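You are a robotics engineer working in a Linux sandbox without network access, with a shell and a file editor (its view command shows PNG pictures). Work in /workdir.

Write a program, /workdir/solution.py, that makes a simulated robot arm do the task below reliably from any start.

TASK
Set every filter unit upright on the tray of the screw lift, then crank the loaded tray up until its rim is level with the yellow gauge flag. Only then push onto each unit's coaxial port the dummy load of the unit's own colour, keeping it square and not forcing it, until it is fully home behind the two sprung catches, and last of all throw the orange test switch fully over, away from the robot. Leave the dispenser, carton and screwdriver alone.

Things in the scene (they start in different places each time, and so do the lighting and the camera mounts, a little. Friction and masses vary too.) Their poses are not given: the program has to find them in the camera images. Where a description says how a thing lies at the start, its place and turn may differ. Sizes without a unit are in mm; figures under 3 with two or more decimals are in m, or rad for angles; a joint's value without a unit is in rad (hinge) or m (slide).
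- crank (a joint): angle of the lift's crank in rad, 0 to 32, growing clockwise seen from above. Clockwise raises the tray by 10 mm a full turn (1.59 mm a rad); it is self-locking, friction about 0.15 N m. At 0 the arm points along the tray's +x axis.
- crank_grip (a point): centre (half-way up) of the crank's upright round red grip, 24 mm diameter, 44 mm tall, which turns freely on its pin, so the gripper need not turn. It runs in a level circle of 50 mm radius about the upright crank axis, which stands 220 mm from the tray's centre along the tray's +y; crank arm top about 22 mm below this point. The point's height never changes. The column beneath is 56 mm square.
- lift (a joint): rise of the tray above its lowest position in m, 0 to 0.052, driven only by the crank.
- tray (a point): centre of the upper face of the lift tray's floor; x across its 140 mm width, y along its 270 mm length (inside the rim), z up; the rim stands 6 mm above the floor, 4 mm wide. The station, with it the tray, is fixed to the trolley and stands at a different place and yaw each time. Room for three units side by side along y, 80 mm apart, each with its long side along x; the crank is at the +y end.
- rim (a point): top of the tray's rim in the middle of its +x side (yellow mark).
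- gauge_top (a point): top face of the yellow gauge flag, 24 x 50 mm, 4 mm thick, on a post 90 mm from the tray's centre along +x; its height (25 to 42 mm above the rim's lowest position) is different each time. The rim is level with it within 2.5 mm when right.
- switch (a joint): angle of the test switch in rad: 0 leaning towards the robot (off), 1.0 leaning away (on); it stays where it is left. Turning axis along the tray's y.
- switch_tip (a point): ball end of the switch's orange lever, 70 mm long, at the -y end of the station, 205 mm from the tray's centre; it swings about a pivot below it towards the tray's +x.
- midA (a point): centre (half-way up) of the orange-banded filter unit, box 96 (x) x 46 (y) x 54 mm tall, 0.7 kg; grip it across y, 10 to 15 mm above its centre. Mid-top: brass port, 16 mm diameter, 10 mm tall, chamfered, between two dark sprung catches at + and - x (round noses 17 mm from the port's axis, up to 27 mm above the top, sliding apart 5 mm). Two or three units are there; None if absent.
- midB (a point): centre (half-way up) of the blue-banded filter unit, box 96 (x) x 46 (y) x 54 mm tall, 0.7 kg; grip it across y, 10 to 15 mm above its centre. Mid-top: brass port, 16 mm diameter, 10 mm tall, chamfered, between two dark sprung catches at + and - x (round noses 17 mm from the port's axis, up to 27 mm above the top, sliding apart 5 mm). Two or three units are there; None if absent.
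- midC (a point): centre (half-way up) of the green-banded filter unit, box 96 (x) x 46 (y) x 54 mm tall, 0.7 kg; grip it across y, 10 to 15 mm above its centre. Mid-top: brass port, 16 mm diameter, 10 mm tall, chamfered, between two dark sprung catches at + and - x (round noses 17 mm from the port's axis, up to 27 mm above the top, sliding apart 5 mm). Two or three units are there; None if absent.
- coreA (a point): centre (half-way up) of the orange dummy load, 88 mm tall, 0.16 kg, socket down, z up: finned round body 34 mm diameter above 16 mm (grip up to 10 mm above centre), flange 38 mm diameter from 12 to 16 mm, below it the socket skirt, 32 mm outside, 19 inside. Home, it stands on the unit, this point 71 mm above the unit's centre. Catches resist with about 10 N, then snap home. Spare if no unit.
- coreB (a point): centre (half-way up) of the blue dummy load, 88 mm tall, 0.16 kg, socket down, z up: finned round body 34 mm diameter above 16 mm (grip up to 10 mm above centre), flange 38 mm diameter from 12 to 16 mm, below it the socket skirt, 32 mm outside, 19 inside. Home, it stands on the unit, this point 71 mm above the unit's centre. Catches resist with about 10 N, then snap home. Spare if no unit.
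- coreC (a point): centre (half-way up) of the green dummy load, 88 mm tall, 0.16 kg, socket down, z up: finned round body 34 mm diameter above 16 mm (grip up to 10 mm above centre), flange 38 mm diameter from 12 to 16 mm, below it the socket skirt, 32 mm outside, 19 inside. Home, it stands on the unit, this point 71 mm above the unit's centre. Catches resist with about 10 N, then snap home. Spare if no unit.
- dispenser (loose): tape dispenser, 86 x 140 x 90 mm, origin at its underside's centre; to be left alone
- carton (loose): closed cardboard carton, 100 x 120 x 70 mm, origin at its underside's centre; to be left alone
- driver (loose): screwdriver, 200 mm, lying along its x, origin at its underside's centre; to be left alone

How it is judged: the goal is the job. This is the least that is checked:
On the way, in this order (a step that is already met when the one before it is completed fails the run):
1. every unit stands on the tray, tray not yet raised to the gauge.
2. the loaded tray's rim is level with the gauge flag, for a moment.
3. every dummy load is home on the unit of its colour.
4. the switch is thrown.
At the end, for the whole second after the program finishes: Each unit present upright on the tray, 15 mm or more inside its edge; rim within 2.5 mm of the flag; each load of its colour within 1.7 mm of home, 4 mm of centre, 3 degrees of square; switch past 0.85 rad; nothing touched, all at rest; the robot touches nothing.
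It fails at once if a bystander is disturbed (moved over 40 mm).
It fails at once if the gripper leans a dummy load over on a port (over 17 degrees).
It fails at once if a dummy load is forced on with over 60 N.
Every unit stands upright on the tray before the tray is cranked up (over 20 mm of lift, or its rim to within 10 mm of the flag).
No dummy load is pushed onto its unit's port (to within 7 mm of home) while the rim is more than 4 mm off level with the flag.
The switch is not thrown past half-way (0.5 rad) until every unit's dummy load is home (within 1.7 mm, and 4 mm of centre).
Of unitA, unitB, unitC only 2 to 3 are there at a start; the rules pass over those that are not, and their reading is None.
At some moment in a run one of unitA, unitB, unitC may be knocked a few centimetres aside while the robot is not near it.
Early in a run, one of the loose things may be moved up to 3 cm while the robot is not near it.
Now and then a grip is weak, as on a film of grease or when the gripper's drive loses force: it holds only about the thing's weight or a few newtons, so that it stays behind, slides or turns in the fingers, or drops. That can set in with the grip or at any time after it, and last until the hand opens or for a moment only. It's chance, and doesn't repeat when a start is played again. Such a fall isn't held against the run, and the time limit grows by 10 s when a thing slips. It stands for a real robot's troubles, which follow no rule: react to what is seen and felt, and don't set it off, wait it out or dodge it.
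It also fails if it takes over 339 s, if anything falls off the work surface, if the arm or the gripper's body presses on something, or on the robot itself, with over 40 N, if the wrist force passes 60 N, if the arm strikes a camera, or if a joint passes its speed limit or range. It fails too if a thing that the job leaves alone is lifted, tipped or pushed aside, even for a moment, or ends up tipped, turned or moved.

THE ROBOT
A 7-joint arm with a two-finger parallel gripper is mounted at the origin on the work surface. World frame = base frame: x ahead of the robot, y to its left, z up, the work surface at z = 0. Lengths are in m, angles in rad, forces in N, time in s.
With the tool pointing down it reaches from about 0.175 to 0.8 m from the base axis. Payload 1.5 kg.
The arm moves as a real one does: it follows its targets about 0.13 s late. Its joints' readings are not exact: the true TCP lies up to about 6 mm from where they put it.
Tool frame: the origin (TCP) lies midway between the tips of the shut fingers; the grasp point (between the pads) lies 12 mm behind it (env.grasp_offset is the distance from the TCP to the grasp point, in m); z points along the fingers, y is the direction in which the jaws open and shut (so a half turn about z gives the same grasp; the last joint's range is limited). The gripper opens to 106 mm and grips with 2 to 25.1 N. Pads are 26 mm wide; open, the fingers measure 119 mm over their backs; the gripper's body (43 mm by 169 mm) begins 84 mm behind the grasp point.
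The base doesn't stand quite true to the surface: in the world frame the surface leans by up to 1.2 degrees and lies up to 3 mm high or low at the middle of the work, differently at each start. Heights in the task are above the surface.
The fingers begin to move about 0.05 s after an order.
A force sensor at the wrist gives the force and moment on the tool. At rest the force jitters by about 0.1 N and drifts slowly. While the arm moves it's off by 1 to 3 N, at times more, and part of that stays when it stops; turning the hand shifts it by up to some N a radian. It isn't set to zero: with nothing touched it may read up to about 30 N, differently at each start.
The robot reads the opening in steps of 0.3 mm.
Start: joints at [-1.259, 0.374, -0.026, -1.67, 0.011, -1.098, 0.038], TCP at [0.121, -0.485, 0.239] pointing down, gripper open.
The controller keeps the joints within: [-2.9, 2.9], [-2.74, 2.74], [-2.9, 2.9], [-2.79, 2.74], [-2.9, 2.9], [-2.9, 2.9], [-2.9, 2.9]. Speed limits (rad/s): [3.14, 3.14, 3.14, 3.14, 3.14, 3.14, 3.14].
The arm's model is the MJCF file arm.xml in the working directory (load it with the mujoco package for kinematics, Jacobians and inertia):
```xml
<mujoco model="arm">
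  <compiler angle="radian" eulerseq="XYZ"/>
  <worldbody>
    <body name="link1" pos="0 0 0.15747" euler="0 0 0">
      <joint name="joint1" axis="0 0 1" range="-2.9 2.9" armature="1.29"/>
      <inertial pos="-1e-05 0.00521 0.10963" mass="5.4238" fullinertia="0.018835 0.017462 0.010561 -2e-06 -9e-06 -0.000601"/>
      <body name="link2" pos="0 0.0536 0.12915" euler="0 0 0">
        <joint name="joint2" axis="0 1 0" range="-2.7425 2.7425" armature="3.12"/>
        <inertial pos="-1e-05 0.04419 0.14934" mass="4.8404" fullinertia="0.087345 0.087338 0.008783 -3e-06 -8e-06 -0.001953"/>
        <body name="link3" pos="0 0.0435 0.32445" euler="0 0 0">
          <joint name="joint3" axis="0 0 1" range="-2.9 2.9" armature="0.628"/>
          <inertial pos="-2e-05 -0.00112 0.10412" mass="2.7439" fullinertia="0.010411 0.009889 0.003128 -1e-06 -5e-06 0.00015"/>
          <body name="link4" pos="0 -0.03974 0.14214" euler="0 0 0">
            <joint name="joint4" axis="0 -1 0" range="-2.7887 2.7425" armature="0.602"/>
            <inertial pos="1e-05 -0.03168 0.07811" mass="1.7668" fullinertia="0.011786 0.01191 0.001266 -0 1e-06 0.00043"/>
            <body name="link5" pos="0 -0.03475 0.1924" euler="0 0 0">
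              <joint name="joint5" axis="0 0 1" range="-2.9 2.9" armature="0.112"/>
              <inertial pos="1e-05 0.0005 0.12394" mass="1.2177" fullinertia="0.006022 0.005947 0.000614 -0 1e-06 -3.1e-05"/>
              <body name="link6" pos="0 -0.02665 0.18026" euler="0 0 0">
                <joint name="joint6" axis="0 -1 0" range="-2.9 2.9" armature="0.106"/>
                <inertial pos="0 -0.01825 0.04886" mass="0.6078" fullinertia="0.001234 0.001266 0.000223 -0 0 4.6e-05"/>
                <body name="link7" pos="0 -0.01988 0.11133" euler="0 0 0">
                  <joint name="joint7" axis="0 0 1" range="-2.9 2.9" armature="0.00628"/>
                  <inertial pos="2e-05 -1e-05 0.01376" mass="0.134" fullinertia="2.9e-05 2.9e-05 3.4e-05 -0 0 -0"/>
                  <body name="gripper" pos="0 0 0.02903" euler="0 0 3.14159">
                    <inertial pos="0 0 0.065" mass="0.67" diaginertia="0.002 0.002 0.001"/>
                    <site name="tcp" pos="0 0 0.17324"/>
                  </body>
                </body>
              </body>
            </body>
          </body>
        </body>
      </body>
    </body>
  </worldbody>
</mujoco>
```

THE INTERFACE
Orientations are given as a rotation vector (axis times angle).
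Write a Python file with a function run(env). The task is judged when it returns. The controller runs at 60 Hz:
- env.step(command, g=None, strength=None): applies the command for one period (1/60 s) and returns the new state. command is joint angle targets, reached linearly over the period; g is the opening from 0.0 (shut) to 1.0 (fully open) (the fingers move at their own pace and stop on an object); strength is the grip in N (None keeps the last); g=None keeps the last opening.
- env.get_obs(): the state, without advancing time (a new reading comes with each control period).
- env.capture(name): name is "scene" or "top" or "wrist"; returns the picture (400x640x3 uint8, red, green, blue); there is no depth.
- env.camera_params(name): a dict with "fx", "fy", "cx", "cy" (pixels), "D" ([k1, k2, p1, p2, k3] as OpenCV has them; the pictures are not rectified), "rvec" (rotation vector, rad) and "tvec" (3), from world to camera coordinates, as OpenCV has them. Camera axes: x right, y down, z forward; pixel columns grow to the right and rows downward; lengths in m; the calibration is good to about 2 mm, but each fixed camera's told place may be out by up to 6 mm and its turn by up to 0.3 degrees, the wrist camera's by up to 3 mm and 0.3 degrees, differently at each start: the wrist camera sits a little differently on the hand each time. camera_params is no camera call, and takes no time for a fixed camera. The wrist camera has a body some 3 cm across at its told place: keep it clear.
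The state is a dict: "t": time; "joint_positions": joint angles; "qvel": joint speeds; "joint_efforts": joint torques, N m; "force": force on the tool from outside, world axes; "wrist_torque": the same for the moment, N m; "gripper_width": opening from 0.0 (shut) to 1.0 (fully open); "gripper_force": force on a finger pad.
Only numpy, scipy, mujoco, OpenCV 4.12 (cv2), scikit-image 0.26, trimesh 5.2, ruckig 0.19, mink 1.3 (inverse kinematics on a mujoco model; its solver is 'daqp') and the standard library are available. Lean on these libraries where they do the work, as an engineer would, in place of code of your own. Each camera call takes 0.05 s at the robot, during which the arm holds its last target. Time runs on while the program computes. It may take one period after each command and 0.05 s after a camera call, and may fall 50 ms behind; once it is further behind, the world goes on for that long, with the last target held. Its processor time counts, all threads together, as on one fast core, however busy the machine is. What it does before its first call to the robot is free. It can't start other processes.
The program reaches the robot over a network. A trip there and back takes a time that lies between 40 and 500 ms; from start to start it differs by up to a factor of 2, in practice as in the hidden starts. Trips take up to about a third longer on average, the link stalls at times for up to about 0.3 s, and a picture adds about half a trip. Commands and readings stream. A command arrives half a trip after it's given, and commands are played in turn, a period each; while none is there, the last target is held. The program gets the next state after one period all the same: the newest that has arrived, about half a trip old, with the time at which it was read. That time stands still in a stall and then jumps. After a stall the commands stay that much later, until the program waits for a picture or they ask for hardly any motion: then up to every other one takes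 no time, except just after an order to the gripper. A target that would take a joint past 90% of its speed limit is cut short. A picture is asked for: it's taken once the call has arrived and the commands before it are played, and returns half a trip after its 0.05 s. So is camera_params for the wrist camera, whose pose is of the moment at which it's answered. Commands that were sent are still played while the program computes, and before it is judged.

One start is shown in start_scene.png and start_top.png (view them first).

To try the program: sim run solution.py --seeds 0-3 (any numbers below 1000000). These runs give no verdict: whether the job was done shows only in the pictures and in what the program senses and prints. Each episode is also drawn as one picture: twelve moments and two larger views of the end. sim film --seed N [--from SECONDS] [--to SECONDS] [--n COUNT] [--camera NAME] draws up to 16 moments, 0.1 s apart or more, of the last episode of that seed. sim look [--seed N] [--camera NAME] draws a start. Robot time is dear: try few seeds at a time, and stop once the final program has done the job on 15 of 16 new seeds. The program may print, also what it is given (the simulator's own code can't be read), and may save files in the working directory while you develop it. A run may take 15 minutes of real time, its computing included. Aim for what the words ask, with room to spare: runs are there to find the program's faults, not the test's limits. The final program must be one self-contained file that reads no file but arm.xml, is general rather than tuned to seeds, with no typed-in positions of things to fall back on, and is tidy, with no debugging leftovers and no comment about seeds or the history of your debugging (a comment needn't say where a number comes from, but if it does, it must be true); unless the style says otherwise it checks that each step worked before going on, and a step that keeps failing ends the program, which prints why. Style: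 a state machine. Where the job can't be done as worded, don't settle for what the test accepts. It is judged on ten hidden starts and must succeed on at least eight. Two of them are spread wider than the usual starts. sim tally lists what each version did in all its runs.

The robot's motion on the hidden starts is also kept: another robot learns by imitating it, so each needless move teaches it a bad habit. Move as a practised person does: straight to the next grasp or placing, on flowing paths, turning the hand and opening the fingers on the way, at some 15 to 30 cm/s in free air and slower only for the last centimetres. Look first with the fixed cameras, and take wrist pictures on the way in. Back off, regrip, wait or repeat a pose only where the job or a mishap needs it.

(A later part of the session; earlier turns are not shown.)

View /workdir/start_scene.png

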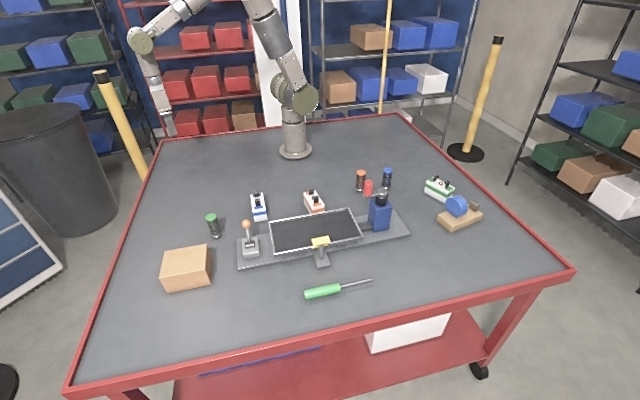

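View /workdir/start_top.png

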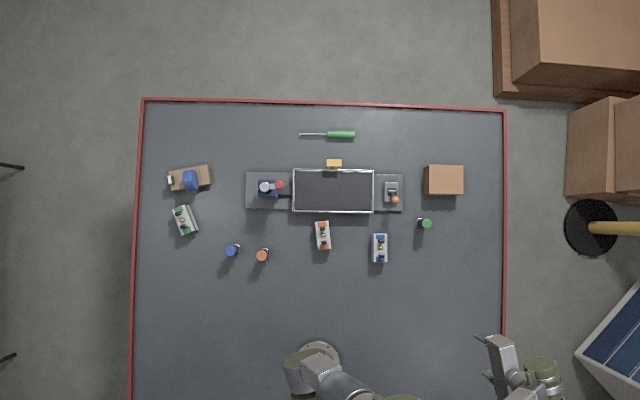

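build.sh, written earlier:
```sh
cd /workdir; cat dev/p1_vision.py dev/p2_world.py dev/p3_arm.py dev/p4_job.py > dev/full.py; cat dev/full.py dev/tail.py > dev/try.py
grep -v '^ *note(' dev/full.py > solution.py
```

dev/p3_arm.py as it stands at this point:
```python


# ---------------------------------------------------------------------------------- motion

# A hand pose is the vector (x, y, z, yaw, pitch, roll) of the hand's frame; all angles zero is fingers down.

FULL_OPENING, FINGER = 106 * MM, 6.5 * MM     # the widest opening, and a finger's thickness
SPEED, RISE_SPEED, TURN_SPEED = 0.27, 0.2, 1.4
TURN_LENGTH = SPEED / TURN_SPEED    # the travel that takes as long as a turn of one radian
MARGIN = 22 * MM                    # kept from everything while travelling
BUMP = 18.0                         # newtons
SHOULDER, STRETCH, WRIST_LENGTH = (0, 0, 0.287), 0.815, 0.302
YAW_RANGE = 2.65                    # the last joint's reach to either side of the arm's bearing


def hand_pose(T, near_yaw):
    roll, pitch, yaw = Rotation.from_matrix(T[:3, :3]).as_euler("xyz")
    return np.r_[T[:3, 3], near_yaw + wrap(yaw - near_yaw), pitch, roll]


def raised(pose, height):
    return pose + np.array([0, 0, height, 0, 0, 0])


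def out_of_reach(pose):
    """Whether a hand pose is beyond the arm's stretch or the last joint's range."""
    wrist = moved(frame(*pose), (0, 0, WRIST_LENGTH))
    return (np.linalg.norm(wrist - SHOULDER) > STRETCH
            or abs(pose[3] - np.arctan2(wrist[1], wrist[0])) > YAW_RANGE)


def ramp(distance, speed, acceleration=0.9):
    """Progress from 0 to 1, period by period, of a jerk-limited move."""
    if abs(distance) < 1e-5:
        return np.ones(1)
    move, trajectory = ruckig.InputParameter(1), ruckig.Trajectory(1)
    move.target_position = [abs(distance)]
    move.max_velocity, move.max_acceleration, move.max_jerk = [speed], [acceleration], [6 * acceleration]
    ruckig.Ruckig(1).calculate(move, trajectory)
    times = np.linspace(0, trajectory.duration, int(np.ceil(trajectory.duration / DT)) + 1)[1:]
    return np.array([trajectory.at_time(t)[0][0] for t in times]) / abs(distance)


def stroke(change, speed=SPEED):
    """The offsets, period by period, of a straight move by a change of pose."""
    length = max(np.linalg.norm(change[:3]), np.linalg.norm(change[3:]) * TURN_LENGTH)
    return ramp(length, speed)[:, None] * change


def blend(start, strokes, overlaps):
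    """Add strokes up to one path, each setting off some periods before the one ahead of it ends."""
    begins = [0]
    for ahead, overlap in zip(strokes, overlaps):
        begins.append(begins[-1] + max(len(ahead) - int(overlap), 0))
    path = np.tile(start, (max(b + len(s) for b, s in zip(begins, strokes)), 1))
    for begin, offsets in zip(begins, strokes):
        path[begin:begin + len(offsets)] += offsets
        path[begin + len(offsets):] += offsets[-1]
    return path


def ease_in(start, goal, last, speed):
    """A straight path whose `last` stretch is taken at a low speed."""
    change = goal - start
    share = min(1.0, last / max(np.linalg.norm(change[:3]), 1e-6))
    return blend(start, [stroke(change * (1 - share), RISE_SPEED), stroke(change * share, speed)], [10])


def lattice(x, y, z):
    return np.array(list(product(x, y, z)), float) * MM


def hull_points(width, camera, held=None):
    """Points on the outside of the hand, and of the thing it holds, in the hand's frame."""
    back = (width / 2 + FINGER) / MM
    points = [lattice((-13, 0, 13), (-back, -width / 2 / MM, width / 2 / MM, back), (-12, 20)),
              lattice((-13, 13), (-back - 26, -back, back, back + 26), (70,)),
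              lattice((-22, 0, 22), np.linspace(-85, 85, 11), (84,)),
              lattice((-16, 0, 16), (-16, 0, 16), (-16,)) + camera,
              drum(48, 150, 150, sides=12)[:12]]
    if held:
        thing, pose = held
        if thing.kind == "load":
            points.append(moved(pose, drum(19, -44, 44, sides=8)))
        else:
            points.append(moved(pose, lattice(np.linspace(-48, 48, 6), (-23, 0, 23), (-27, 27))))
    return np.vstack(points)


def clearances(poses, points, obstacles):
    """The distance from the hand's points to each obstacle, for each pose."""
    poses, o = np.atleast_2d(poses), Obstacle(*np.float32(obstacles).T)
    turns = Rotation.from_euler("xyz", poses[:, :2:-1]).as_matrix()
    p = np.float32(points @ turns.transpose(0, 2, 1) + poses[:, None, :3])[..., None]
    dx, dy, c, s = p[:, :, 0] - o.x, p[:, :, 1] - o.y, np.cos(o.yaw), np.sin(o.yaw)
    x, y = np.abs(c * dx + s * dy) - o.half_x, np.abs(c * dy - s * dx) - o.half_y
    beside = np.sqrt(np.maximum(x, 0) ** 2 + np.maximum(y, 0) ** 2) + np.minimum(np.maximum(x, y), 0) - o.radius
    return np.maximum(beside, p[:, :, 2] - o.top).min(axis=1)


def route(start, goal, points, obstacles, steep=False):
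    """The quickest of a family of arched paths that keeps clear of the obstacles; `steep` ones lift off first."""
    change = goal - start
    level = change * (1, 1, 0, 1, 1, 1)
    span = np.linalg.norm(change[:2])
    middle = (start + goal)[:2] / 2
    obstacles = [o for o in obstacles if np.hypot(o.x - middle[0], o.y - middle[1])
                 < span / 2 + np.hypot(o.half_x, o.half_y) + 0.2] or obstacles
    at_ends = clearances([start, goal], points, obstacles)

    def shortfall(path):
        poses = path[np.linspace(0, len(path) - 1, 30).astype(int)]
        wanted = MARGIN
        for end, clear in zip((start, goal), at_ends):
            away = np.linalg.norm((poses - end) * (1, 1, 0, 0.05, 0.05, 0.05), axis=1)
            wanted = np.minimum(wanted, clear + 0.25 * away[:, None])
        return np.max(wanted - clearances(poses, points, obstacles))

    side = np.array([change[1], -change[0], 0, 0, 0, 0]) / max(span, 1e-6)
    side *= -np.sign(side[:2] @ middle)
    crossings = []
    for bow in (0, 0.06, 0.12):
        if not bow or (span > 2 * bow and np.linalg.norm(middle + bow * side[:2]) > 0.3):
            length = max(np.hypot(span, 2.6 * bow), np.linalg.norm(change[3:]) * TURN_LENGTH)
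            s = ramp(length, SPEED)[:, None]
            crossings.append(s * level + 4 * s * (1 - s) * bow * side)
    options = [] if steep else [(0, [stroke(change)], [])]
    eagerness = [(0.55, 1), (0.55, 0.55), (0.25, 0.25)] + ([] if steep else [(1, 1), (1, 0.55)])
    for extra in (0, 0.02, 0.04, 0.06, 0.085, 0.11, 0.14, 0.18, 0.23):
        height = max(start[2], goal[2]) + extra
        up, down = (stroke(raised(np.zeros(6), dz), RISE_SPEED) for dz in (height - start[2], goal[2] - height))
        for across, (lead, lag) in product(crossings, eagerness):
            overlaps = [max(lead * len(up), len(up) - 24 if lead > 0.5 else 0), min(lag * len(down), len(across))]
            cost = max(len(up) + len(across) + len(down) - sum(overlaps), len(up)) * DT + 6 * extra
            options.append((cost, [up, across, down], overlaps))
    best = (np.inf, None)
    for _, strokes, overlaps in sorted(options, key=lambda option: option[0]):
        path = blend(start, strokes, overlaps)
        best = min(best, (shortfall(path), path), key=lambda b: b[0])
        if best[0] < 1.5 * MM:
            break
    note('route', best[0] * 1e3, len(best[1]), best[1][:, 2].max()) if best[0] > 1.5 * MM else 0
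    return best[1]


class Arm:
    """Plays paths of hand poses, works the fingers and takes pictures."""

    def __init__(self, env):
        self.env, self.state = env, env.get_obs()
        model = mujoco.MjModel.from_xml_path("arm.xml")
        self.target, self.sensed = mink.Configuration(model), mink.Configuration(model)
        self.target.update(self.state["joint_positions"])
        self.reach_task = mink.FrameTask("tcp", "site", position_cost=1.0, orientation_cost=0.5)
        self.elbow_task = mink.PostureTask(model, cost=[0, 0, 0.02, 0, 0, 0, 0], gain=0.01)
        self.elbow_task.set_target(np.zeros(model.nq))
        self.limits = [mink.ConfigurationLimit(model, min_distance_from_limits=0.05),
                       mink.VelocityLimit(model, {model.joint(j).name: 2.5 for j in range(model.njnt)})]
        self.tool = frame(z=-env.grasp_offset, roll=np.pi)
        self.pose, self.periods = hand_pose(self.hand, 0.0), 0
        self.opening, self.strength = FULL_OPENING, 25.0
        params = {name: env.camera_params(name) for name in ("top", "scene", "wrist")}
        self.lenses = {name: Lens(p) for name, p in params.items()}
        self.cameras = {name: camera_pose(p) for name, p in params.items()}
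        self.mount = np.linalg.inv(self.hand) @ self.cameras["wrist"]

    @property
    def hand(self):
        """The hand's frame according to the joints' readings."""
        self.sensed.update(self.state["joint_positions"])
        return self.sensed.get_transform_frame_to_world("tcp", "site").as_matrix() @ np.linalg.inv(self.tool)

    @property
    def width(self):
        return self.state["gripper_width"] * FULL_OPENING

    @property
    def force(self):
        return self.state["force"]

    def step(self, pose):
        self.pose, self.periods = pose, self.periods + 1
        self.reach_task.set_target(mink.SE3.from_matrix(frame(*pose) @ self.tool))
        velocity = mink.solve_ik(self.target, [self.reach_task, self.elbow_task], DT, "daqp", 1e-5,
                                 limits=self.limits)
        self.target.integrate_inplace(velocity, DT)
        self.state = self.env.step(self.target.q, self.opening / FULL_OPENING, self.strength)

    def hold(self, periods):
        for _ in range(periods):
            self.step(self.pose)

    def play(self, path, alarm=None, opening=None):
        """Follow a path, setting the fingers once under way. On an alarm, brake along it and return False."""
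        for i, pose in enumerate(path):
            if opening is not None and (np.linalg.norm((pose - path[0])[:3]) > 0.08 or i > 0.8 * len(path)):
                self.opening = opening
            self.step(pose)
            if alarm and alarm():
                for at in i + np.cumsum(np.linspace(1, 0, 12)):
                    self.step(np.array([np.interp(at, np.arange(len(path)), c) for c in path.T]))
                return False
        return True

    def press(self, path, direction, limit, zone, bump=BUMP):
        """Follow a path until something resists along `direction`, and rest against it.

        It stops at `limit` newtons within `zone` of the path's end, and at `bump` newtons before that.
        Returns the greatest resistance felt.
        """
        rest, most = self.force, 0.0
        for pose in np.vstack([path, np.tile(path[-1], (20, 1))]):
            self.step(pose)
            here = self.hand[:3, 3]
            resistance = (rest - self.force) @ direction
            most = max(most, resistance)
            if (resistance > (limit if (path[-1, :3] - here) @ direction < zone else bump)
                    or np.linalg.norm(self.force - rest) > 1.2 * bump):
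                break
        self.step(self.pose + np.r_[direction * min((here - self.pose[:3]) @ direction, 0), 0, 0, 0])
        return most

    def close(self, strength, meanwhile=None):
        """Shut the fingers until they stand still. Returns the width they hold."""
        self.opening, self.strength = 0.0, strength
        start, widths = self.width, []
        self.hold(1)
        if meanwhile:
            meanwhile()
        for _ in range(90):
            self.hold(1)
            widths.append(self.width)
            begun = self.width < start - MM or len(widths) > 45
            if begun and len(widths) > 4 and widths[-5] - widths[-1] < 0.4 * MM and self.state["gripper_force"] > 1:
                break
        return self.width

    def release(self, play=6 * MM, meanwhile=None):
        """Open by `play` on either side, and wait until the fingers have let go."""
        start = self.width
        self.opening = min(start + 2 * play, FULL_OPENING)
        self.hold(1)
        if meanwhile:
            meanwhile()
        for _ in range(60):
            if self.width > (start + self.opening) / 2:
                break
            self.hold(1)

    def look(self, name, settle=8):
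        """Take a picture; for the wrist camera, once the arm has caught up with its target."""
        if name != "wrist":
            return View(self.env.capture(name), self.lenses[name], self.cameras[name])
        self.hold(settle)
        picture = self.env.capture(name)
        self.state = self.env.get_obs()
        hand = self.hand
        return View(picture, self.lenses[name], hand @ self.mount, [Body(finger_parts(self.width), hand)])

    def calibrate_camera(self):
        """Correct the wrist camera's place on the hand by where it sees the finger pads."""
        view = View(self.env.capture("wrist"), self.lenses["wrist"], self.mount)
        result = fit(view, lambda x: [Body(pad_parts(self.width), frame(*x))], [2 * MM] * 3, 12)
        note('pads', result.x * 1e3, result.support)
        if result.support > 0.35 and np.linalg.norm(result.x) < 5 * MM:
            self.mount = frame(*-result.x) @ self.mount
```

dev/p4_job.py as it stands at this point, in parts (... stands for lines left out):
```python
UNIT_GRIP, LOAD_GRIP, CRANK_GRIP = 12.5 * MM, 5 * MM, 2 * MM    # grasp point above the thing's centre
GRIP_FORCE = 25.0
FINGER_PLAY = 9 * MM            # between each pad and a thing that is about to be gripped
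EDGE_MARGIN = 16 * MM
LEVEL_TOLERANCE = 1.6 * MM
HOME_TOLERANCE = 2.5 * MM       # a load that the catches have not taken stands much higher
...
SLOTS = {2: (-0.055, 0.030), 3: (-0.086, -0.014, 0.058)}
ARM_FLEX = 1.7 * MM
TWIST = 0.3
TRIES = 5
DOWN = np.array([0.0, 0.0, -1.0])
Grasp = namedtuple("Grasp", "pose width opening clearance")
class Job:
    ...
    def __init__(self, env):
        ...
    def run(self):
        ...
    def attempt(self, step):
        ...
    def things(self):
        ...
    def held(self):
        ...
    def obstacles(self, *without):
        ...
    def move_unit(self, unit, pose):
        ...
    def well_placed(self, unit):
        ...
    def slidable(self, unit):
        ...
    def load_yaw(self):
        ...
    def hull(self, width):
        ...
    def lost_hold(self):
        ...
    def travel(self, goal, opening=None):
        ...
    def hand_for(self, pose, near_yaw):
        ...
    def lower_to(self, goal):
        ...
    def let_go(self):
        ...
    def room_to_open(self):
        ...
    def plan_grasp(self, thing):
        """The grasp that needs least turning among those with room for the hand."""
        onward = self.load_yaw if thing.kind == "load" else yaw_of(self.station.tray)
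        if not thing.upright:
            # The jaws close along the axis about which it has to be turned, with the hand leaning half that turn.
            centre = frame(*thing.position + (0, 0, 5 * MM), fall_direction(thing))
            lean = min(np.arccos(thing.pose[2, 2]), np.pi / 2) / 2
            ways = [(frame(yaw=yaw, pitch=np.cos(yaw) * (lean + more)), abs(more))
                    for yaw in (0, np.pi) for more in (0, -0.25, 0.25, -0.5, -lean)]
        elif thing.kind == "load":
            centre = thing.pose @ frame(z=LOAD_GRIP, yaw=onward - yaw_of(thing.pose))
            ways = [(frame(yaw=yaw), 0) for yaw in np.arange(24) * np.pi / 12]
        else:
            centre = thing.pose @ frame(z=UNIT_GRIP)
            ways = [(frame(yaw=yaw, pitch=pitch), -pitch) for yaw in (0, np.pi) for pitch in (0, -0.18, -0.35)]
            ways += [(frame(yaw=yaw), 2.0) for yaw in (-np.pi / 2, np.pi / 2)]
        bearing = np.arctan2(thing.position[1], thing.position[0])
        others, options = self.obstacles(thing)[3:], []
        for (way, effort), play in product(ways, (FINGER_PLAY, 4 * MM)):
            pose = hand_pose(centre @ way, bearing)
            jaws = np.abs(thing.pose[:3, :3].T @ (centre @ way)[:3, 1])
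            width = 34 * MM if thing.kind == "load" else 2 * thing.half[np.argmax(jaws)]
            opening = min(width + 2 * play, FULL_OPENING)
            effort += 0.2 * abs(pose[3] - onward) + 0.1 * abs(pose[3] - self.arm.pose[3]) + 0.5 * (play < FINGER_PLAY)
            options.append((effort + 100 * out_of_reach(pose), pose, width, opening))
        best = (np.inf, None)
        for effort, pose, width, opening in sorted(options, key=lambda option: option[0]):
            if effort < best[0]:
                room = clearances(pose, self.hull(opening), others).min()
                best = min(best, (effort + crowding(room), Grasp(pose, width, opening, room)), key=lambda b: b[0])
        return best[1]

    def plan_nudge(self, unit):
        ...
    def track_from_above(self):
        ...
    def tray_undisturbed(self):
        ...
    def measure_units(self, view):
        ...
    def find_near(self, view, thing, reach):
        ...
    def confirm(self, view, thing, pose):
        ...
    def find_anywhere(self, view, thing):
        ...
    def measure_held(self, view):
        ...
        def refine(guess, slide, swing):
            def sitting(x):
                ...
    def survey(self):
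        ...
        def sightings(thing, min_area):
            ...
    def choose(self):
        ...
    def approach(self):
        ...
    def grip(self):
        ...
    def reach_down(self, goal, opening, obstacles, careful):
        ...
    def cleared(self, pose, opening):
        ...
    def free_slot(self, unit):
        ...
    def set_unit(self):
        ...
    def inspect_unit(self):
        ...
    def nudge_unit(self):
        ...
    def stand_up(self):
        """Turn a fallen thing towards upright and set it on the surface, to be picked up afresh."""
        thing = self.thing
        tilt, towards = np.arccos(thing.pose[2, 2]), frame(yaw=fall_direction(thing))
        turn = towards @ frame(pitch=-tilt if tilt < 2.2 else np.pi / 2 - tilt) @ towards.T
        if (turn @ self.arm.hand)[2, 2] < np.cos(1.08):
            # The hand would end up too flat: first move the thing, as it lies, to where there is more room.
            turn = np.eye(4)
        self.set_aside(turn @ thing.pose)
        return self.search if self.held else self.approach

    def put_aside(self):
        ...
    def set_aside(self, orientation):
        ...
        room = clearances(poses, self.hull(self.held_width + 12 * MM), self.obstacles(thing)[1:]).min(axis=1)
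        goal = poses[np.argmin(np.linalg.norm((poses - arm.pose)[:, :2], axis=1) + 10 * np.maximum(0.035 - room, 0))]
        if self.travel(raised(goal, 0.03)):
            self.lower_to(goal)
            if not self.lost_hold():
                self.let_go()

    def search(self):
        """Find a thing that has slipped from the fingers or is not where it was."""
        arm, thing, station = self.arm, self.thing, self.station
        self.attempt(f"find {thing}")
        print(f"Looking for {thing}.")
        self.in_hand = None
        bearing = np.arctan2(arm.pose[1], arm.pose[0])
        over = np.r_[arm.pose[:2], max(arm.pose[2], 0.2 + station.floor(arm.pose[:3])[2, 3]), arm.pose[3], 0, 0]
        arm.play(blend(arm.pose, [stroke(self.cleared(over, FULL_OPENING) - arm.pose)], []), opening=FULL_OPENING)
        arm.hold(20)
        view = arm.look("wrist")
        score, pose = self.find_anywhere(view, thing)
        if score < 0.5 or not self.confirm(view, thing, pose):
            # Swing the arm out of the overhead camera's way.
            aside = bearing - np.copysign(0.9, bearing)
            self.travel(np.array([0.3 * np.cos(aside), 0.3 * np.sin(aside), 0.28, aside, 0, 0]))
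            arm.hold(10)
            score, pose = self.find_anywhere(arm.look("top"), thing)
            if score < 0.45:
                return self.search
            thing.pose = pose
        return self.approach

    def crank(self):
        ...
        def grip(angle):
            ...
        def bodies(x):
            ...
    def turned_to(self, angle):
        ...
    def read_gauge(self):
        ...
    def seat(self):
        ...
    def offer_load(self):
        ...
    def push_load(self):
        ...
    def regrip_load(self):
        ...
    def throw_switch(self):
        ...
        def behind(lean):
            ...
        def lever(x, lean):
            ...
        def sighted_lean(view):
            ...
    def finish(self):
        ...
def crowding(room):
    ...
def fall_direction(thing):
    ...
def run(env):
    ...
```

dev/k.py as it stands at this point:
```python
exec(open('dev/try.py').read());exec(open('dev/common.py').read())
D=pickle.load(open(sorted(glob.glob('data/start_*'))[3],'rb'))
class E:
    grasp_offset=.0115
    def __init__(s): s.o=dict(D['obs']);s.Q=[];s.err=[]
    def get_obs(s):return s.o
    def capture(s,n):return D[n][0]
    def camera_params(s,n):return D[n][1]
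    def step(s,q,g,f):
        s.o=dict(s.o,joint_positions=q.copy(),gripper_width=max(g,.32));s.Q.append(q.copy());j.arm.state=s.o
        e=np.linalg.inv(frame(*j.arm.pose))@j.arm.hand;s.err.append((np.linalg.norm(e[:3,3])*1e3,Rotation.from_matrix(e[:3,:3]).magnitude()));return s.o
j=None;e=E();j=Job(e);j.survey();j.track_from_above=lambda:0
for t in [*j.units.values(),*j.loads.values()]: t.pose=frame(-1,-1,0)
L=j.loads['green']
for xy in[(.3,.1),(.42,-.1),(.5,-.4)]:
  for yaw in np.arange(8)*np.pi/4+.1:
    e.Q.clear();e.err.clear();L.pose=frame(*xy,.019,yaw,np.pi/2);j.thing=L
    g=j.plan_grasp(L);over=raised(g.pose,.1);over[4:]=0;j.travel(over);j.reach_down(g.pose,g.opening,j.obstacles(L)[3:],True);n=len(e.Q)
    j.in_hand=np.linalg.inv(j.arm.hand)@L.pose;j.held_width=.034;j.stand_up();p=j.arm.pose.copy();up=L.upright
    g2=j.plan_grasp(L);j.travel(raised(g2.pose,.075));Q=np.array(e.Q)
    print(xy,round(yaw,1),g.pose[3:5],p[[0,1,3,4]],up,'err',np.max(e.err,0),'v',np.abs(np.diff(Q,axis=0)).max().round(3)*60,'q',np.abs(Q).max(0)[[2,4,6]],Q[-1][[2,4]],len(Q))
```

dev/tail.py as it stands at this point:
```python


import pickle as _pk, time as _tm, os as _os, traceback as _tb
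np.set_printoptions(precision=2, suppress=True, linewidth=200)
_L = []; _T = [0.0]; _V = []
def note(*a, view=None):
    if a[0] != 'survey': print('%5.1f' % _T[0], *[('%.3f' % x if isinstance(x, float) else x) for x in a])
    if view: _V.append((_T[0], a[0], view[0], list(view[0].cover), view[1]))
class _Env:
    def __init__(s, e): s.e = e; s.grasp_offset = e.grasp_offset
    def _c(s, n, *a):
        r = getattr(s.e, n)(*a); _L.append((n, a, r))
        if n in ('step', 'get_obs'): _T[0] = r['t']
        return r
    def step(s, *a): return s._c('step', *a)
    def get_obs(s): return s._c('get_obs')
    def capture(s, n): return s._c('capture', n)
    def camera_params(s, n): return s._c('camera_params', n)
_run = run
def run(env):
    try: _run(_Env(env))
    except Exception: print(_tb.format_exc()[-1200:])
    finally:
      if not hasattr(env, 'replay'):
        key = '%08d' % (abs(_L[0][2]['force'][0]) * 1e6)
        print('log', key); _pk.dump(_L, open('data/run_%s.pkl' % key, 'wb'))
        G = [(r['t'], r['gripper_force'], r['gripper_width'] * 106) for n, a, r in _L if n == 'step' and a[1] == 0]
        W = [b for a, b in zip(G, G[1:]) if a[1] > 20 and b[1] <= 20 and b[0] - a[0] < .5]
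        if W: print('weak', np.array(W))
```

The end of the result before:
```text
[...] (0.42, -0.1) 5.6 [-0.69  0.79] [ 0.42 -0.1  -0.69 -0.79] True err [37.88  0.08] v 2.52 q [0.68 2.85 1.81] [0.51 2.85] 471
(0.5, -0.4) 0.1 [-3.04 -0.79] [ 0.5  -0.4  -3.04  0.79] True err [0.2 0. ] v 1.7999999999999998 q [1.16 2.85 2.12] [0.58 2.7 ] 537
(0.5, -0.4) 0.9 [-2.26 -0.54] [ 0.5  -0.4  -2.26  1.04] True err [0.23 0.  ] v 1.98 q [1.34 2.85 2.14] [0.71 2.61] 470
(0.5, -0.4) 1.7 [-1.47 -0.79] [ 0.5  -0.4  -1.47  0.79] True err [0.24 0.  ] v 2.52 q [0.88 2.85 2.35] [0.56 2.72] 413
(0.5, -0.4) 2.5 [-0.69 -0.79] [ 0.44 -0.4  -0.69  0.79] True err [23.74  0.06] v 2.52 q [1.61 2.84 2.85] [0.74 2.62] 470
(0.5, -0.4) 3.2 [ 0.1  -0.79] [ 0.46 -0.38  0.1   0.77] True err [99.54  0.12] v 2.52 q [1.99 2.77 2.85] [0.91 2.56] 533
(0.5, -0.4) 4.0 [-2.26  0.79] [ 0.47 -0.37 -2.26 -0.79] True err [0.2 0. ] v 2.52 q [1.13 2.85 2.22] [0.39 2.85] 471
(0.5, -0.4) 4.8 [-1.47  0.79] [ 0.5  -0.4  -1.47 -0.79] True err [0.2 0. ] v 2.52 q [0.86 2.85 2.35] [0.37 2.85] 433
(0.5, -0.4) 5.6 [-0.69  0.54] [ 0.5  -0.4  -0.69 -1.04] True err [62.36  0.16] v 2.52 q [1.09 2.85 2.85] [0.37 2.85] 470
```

```bash
cd /workdir; python - <<'E'
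exec(open('dev/ed.py').read())
J='p4_job.py'
rep('p3_arm.py',"def out_of_reach","def ramp(",'''def out_of_reach(pose):
    """Whether a hand pose is beyond the arm's stretch or would flip or wind up its wrist, elbow up."""
    hand = frame(*pose)
    x, y, z = moved(hand, (0, 0, WRIST_LENGTH))
    bearing, out, up = np.arctan2(y, x), np.hypot(x, y), z - SHOULDER_HEIGHT
    stretch = np.hypot(out, up)
    if not 0.2 < stretch < UPPER_ARM + FOREARM - 0.02:
        return True
    droop = np.arccos((stretch ** 2 + FOREARM ** 2 - UPPER_ARM ** 2) / (2 * stretch * FOREARM)) - np.arctan2(up, out)
    wrist = frame(yaw=bearing, pitch=np.pi / 2 + droop).T @ hand @ frame(pitch=np.pi)
    swivel, turn = np.arctan2(wrist[1, 2], wrist[0, 2]), np.arctan2(wrist[2, 1], -wrist[2, 0])
    return abs(swivel) > 1.4 or abs(turn) > YAW_RANGE or abs(pose[3] - bearing) > np.pi


''')
sub('p3_arm.py',("SHOULDER, STRETCH, WRIST_LENGTH = (0, 0, 0.287), 0.815, 0.302","SHOULDER_HEIGHT, UPPER_ARM, FOREARM, WRIST_LENGTH = 0.287, 0.467, 0.373, 0.302"))
rep(J,"        if (turn @ self.arm.hand)[2, 2]","    def search(self)",'''        if (turn @ self.arm.hand)[2, 2] > np.cos(1.08):
            self.set_aside(turn @ thing.pose, np.arange(-6, 7) * np.pi / 6)
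        else:
            # The hand would end up too flat: first lay the thing crosswise to the arm, where there is room.
            crosswise = np.arctan2(thing.position[1], thing.position[0]) - fall_direction(thing)
            self.set_aside(thing.pose, wrap(crosswise + np.array([-np.pi / 2, np.pi / 2])))
        return self.search if self.held else self.approach

    def put_aside(self):
        """Stand the held thing on the surface, so that something else can be seen to first."""
        self.set_aside(frame(yaw=yaw_of(self.arm.hand @ self.in_hand)), (0.0, -0.5, 0.5))
        return self.search if self.held else self.choose

    def set_aside(self, attitude, turns):
        """Set the held thing down at a free place nearby, in an attitude turned about the vertical by one of
        `turns`. It still counts as held if it is lost on the way."""
        arm, thing, station = self.arm, self.thing, self.station
        attitude = nudged(attitude, [*-attitude[:3, 3], 0, 0, 0])
        height = np.abs(attitude[2, :3]) @ thing.half
        offsets = product(np.arange(-0.3, 0.2, 0.04), np.arange(-0.24, 0.25, 0.04), (0,))
        spots = np.array([station.floor(p)[:3, 3] + (0, 0, height) for p in arm.pose[:3] + list(offsets)
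                          if 0.4 < np.hypot(*p[:2]) < 0.68 and not station.over_tray(p)])
        poses = np.vstack([self.hand_for(frame(yaw=turn) @ attitude, arm.pose[3] + turn) + np.c_[spots, 0 * spots]
                           for turn in turns])
        room = clearances(poses, self.hull(self.held_width + 12 * MM), self.obstacles(thing)[1:]).min(axis=1)
        costs = np.linalg.norm((poses - arm.pose) * (1, 1, 0, 0.05, 0, 0), axis=1) + 10 * np.maximum(0.04 - room, 0)
        for goal in poses[np.argsort(costs)]:
            if not any(out_of_reach(pose) for pose in np.linspace(goal, arm.pose, 8, endpoint=False)):
                break
        else:
            raise Failure(f"there is nowhere to put {thing} down")
        if self.travel(raised(goal, 0.03)):
            self.lower_to(goal)
            if not self.lost_hold():
                self.let_go()

''')
sub('k.py',("    g2=j.plan_grasp(L);j.travel(raised(g2.pose,.075));Q","    if not up:\n        g=j.plan_grasp(L);over=raised(g.pose,.1);over[4:]=0;j.travel(over);j.reach_down(g.pose,g.opening,j.obstacles(L)[3:],True);j.in_hand=np.linalg.inv(j.arm.hand)@L.pose;j.stand_up();print('second',L.upright,end=' ')\n    g2=j.plan_grasp(L);j.travel(raised(g2.pose,.075));Q"))
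E
sh dev/build.sh; time python dev/k.py | sed 's/ *0.0 lowered.*//' | grep .
```

```text
  0.0 pads [-1.09  2.62  0.11] 0.615
(0.3, 0.1) 0.1 [0.1  0.79] [ 0.44  0.22 -0.95 -0.79] True err [0.18 0.  ] v 2.52 q [0.5  0.9  2.65] [-0.07  0.05] 581
(0.3, 0.1) 0.9 [0.89 0.79] [ 0.44  0.18 -1.21 -0.79] True err [0.13 0.  ] v 2.52 q [0.45 0.74 2.64] [-0.06  0.04] 571
second False (0.3, 0.1) 1.7 [-1.25 -0.29] [ 0.4   0.1  -1.25 -0.29] False err [0.12 0.  ] v 2.1 q [0.06 0.73 2.73] [-0.   -0.72] 647
second False (0.3, 0.1) 2.5 [-1.25 -0.29] [ 0.4   0.1  -1.25 -0.  ] False err [0.12 0.  ] v 2.52 q [0.24 0.72 2.52] [-0.   -0.72] 648
second False (0.3, 0.1) 3.2 [-1.25 -0.29] [ 0.4   0.1  -1.25 -0.  ] False err [0.16 0.  ] v 2.52 q [0.42 0.84 2.52] [-0.   -0.72] 711
second True (0.3, 0.1) 4.0 [-1.25  0.79] [ 0.4   0.1  -1.25  0.  ] False err [0.21 0.  ] v 2.52 q [0.15 0.86 2.71] [-0.01  0.01] 788
(0.3, 0.1) 4.8 [-1.47  0.79] [ 0.44  0.22 -0.95 -0.79] True err [3.72 0.01] v 2.52 q [0.42 1.01 2.74] [ 0. -0.] 470
(0.3, 0.1) 5.6 [-0.69  0.79] [ 0.44  0.18 -1.21 -0.79] True err [0.19 0.  ] v 2.52 q [0.37 0.75 2.66] [-0.05  0.03] 469
(0.42, -0.1) 0.1 [0.1  0.79] [ 0.48 -0.14  1.15 -0.79] True err [0.16 0.  ] v 2.52 q [0.55 0.98 2.46] [-0.34  0.27] 589
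(0.42, -0.1) 0.9 [0.89 0.79] [ 0.48 -0.1   1.41 -0.79] True err [0.17 0.  ] v 2.52 q [0.52 0.95 2.51] [-0.31  0.25] 623
(0.42, -0.1) 1.7 [-1.47 -0.54] [ 0.4  -0.1  -1.47  1.04] True err [0.21 0.  ] v 2.52 q [0.35 1.16 2.72] [ 0.02 -0.01] 439
second True (0.42, -0.1) 2.5 [-1.8  -0.54] [ 0.44 -0.1  -1.8  -0.  ] False err [0.2 0. ] v 2.52 q [0.12 0.88 2.65] [ 0. -0.] 783
second True (0.42, -0.1) 3.2 [-1.8   0.79] [ 0.44 -0.1   1.34  0.  ] False err [0.2 0. ] v 2.52 q [0.09 0.91 2.73] [ 0.08 -0.05] 956
(0.42, -0.1) 4.0 [-2.26  0.79] [ 0.44 -0.22 -2.26 -0.79] True err [0.28 0.  ] v 2.52 q [0.47 1.15 2.68] [ 0.07 -0.05] 471
(0.42, -0.1) 4.8 [-1.47  0.79] [ 0.44 -0.22 -1.99 -0.79] True err [0.18 0.  ] v 2.52 q [0.17 0.86 2.68] [ 0.11 -0.08] 461
(0.42, -0.1) 5.6 [-0.69  0.79] [ 0.48 -0.1   1.41 -0.79] True err [0.11 0.  ] v 2.52 q [0.51 0.94 2.49] [-0.3   0.24] 598
(0.5, -0.4) 0.1 [-3.04 -0.79] [ 0.52 -0.4  -2.52  0.79] True err [0.15 0.  ] v 2.28 q [0.3  0.93 2.6 ] [-0.  0.] 518
(0.5, -0.4) 0.9 [-2.26 -0.54] [ 0.52 -0.4  -2.26  1.04] True err [0.13 0.  ] v 1.68 q [0.03 0.94 2.25] [-0.01  0.01] 470
(0.5, -0.4) 1.7 [-1.47 -0.54] [ 0.52 -0.4  -1.99  1.04] True err [0.32 0.  ] v 2.52 q [0.15 1.24 2.15] [-0.01  0.01] 435
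second True (0.5, -0.4) 2.5 [-2.25  0.79] [ 0.52 -0.4   0.9  -0.29] False err [0.19 0.  ] v 2.52 q [0.2  1.33 2.53] [ 0.17 -0.13] 939
(0.5, -0.4) 3.2 [ 0.1  -0.54] [ 0.44 -0.4   0.62  1.04] True err [0.19 0.  ] v 2.52 q [0.16 0.92 1.75] [-0.01  0.01] 551
(0.5, -0.4) 4.0 [-2.26  0.79] [ 0.48 -0.4  -1.73 -0.79] True err [0.19 0.  ] v 2.52 q [0.25 1.37 2.58] [ 0.21 -0.17] 461
(0.5, -0.4) 4.8 [-1.47  0.79] [ 0.48 -0.36 -1.99 -0.79] True err [0.17 0.  ] v 2.52 q [0.21 0.99 2.51] [ 0.09 -0.07] 434
(0.5, -0.4) 5.6 [-0.69  0.54] [ 0.52 -0.4  -1.73 -1.04] True err [0.31 0.  ] v 2.52 q [0.66 1.31 2.66] [ 0.05 -0.04] 473

real	0m6.572s
user	0m6.981s
sys	0m0.209s
```

```bash
cd /workdir; python - <<'E'
exec(open('dev/ed.py').read())
J='p4_job.py'
sub(J,("np.array([-np.pi / 2, np.pi / 2])))","np.array([-1.2, 1.2])))"),("if 0.4 < np.hypot(*p[:2]) < 0.68","if 0.42 < np.hypot(*p[:2]) < 0.68"),
("abs(more))\n                    for yaw in (0, np.pi) for more in (0, -0.25, 0.25, -0.5, -lean)]","effort)\n                    for yaw in (0, np.pi) for more, effort in ((0, 0), (-0.25, 0.3), (0.25, 0.3), (-lean, 2.0))]"))
sub('tail.py',("    def step(s, *a): return s._c('step', *a)","""    n = 0; g = 1; k = 0
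    def step(s, q, g, f):
        if g == 0 and s.g > 0: s.n += 1; s.k = 0
        s.g = g; s.k += 1
        for n, k0, k1, gg, ff in _F.get('%08d' % (abs(_L[0][2]['force'][0]) * 1e6), ()):
            if s.n == n and g == 0 and k0 <= s.k < k1:
                if s.k == k0: note('FAULT', gg, ff)
                g, f = gg, ff
        return s._c('step', q, g, f)"""),("_L = []; _T","_F = {}\n_L = []; _T"))
E
sh dev/build.sh; python dev/k.py | grep -c "second False"; cat > dev/f1.py <<'E'
_F.update({'06684124':[(2,85,110,.5,25),(7,110,130,.37,25)],'01966361':[(3,150,175,.3,25),(6,200,900,0,2)],'06095766':[(1,10,900,0,3),(6,70,90,.37,25)]})
E
cat dev/try.py dev/f1.py > dev/fault.py; sim run dev/fault.py --seeds 0,1,3 | grep -v -E ' (width|placed|scene|pads|tray|confirm) '
```

```text
0
seed 0: ran (102.07 s, 3.12 s of it while the program computed)
  peaks (forces smoothed over 0.04 s; joint_speed as a share of its limit): {'wrist_N': 14.54, 'joint_speed': 0.8}
  printed:
      3.5 grasp [ 0.46 -0.41  0.04 -0.12  0.01  0.01] 0.06947671
      8.0 held 0.691 [ -0.29  -0.04 -13.43   3.82   1.37   1.53]
      9.0 lowered 4.122 [ 0.61  0.77 -1.41]
     11.5 grasp [ 0.44  0.17  0.04  0.04 -0.    0.01] 0.037354335
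     13.7 FAULT 0.500 25
    Looking for the orange unit.
     16.1 anywhere the orange unit 0.690 [ 0.49  0.07  0.05  1.44  1.56 -2.14]
     18.5 grasp [0.5  0.07 0.06 0.49 0.   0.  ] 0.026258884
     23.4 lowered 8.842 [ 0.42  0.14 -0.1 ]
     24.8 grasp [ 0.47  0.11  0.06  2.1  -0.79 -0.  ] 0.015380537
     30.4 lowered 3.597 [ 0.4   0.14 -0.37]
     32.6 grasp [ 0.42  0.11  0.04  2.09 -0.01 -0.01] 0.08473194
     36.5 held 0.834 [  -0.51   -0.12  -12.89 3141.07   -5.05    0.64]
     37.6 lowered 7.128 [ 0.07  0.03 -1.5 ]
     40.0 grasp [ 0.51  0.27  0.05 -0.38 -0.18  0.01] 0.02801468
     43.7 held 0.789 [   -3.47    -0.14   -12.44 -3139.55  -183.76    -0.97]
     44.7 lowered 8.442 [ 0.48  0.05 -0.39]
     47.1 crank 0.967 0.020 [ 0.85  1.6  -1.59]
     49.8 FAULT 0.370 25
     50.1 cranked False 31.640
    The crank slipped from the fingers.
     51.4 strayed the orange unit 0.652 [-17.98   4.62  -0.  ]
     53.3 grasp [ 0.61  0.02  0.1  -0.06  0.    0.01] 0.005991375
     56.4 held 0.769 [   0.61   -0.17  -14.22 3141.12   30.15    0.45]
     57.6 lowered 5.826 [ 1.01 -0.27 -1.03]
     60.0 crank 0.729 0.007 [ 0.64 -0.6  -5.76]
     66.8 cranked True 25.980
     69.8 grasp [ 0.58  0.43  0.06 -1.68  0.01  0.  ] 0.025367152
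     73.6 held 0.784 [  -0.57   -0.3    -5.29 1684.9     4.16    6.12]
     76.4 held 0.683 [  -0.72   -0.32   -5.42 1684.85    5.27    7.46]
     76.4 pushed 8.211 [-1.37 -0.35 -1.89] proud -2.010
     78.7 grasp [ 0.48 -0.01  0.05 -1.68  0.01  0.  ] 0.01735738
     82.4 held 0.898 [  -0.78   -0.36   -4.98 1684.29    2.78    7.22]
     85.2 held 0.912 [  -0.81   -0.19   -4.85 1684.23    4.37   11.58]
     85.2 pushed 6.741 [-1.61 -0.82 -2.41] proud -2.275
     88.3 grasp [ 0.56 -0.44  0.05 -1.68  0.01  0.  ] 0.035109717
     92.1 held 0.929 [  -2.05   -0.41   -6.41 1684.63    4.85    0.08]
     95.0 held 0.913 [  -2.12   -0.22   -6.31 1684.64    6.36    2.28]
     95.0 pushed 7.791 [-1.04 -0.46 -1.78] proud -1.671
     97.3 switch 1.000 -0.552 [-0.15 -0.17  0.41]
     99.3 thrown 6.404 [-0.6  -0.15 -2.1 ]
    100.4 lever 1.000 0.442
    Done.
    log 06684124
    weak [[14.15  0.   53.02]
     [50.1   0.   38.76]]
seed 1: ran (69.82 s, 1.65 s of it while the program computed)
  peaks (forces smoothed over 0.04 s; joint_speed as a share of its limit): {'wrist_N': 13.24, 'joint_speed': 0.55}
  printed:
      4.7 grasp [ 0.45 -0.    0.04 -0.22  0.01  0.  ] 0.06092587
      7.9 held 0.902 [   -1.34     0.07   -13.1  -3138.96    -3.04     1.11]
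      9.4 lowered 3.816 [ 0.39 -0.12 -1.07]
     12.0 grasp [ 0.43  0.16  0.04 -0.1   0.01 -0.  ] 0.05682185
     15.4 held 0.847 [ -0.48   0.03 -12.13   1.95   3.1    1.48]
     16.5 lowered 3.892 [ 0.46 -0.69 -1.17]
     18.8 crank 0.587 0.035 [ 0.65  1.52 -3.26]
     22.3 FAULT 0.300 25
     22.8 cranked False 37.981
    The crank slipped from the fingers.
     24.7 crank 0.636 -0.040 [ 0.44  1.19 -4.25]
     32.0 cranked True 28.470
     34.9 grasp [ 0.51  0.48  0.05 -1.46 -0.   -0.01] 0.040456712
     39.1 held 0.905 [  -0.39   -0.36   -4.68 1459.6     3.33    4.53]
     42.0 held 0.762 [  -0.31   -0.25   -4.44 1459.66    7.31    9.11]
     42.0 pushed 7.557 [-1.26  0.   -2.22] proud -1.996
     44.8 grasp [ 0.59 -0.35  0.05 -1.46 -0.   -0.01] 0.0265969
     45.6 strayed the blue unit 0.494 [-24.12  35.93  -0.  ]
     48.5 held 0.913 [  -1.73   -0.15   -6.19 1461.09    4.83    4.37]
     49.4 FAULT 0 2
     51.3 held 0.826 [  -1.37   -0.21   10.28 1461.17    5.84    5.66]
     51.3 pushed 5.126 [-1.35 -0.23 -3.63] proud 12.822
    The grip on the blue load slipped.
     52.9 held 0.875 [  -1.65   -0.33   -6.17 1461.46    6.08   -6.23]
     55.3 held 0.852 [  -1.38   -0.25   -8.06 1461.35    4.08   -7.12]
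     55.3 pushed 9.011 [-0.93  0.33  1.13] proud -0.774
     55.5 nudge [ 0.54 -0.02  0.11  0.11 -0.09 -0.  ] [ 0.57 -0.02  0.11  0.11 -0.09 -0.  ] 16.136229
     60.1 nudged 9.716
     65.0 switch 1.000 -0.468 [-0.05 -0.21  0.75]
     67.0 thrown 6.023 [-0.15 -0.53 -1.86]
     68.1 lever 1.000 0.448
    Done.
    log 01966361
    weak [[22.77  0.   31.63]
     [49.54  1.35 33.8 ]
     [52.69 19.98 33.49]]
seed 3: ran (101.73 s, 2.98 s of it while the program computed)
  peaks (forces smoothed over 0.04 s; joint_speed as a share of its limit): {'wrist_N': 11.27, 'joint_speed': 0.79}
  printed:
      4.3 grasp [ 0.45 -0.16  0.03  0.09 -0.01  0.  ] 0.081812754
      5.3 FAULT 0 3
    Looking for the green unit.
      7.7 anywhere the green unit 0.824 [ 0.45 -0.15  0.03  0.06 -0.    0.  ]
      9.4 grasp [ 0.45 -0.15  0.03  0.09 -0.01  0.  ] 0.08227374
     12.4 held 0.861 [  1.49  -0.17 -14.37   1.82  -4.91   0.23]
     13.4 lowered 5.241 [ 0.24  0.01 -1.57]
     16.2 grasp [ 0.42  0.19  0.04  0.47 -0.02 -0.01] 0.03285685
     19.7 held 0.795 [ -0.3   -0.17 -12.42   0.37   3.02   1.32]
     20.8 lowered 4.083 [ 0.52  0.11 -0.6 ]
     24.0 grasp [ 0.5   0.38  0.04  0.15 -0.02 -0.  ] 0.03435386
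     28.6 held 0.874 [ -0.97  -0.17 -12.74   1.31  -3.07   1.19]
     29.7 lowered 9.274 [ 0.74 -0.05  0.74]
     32.1 crank 0.723 -0.061 [0.58 1.08 0.13]
     39.9 cranked True 31.952
     42.8 grasp [ 0.45  0.3   0.04 -1.55  0.    0.02] 0.08526693
     43.6 strayed the blue unit 0.558 [-8.23 26.8   0.  ]
     43.6 strayed the green unit 0.606 [-15.11  36.     0.  ]
     45.0 FAULT 0.370 25
    Looking for the green load.
     46.7 anywhere the green load 0.547 [0.45 0.11 0.02 0.17 1.55 2.05]
    Looking for the green load.
     49.6 anywhere the green load 0.634 [0.45 0.11 0.02 0.17 1.55 2.05]
    Looking for the green load.
     52.4 anywhere the green load 0.632 [0.45 0.11 0.02 0.17 1.55 2.05]
     53.6 grasp [ 0.45  0.12  0.02 -1.86  0.54  0.  ] 0.03837538
     59.1 lowered 3.380 [ 0.16  0.04 -4.03]
     61.2 grasp [ 0.47  0.24  0.04 -1.55  0.    0.02] 0.01844854
     64.9 held 0.803 [  1.23  -0.45  -4.36 232.68  11.15   3.31]
     67.9 held 0.760 [  0.84  -0.66  -4.75 232.65  17.97   5.17]
     67.9 pushed 5.092 [-1.83  0.37 -3.26] proud -3.630
     68.1 nudge [ 0.53 -0.09  0.11  0.02 -0.12  0.  ] [ 0.55 -0.09  0.11  0.02 -0.12  0.  ] 16.563356
     72.5 nudged 6.811
     77.0 grasp [ 0.45 -0.37  0.04 -1.55  0.    0.02] 0.04036256
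     81.0 held 0.827 [  -0.58   -0.25   -5.14 1551.94    2.47    9.94]
     83.8 held 0.819 [  -0.99   -0.21   -5.13 1552.02    3.71   23.89]
     83.8 pushed 8.673 [-1.25 -0.79 -1.45] proud -1.413
     87.2 grasp [ 0.55 -0.45  0.05 -1.55  0.    0.02] 0.045437258
     91.3 held 0.772 [  -1.02   -0.19   -6.04 1551.6     1.85    6.14]
     94.2 held 0.734 [  -1.9    -0.09   -6.4  1551.71    4.4    18.  ]
     94.2 pushed 8.661 [-0.65 -0.32 -1.22] proud -1.578
     96.8 switch 1.000 -0.476 [-0.03 -0.2  -0.19]
     98.9 thrown 6.811 [ 0.97 -0.62 -2.98]
    100.0 lever 1.000 0.467
    Done.
    log 06095766
    weak [[45.32  0.   39.07]]
seed 0 drawn, picture: /workdir/pics/film_23_0.png
seed 1 drawn, picture: /workdir/pics/film_23_1.png
seed 3 drawn, picture: /workdir/pics/film_23_3.png
3 run
```

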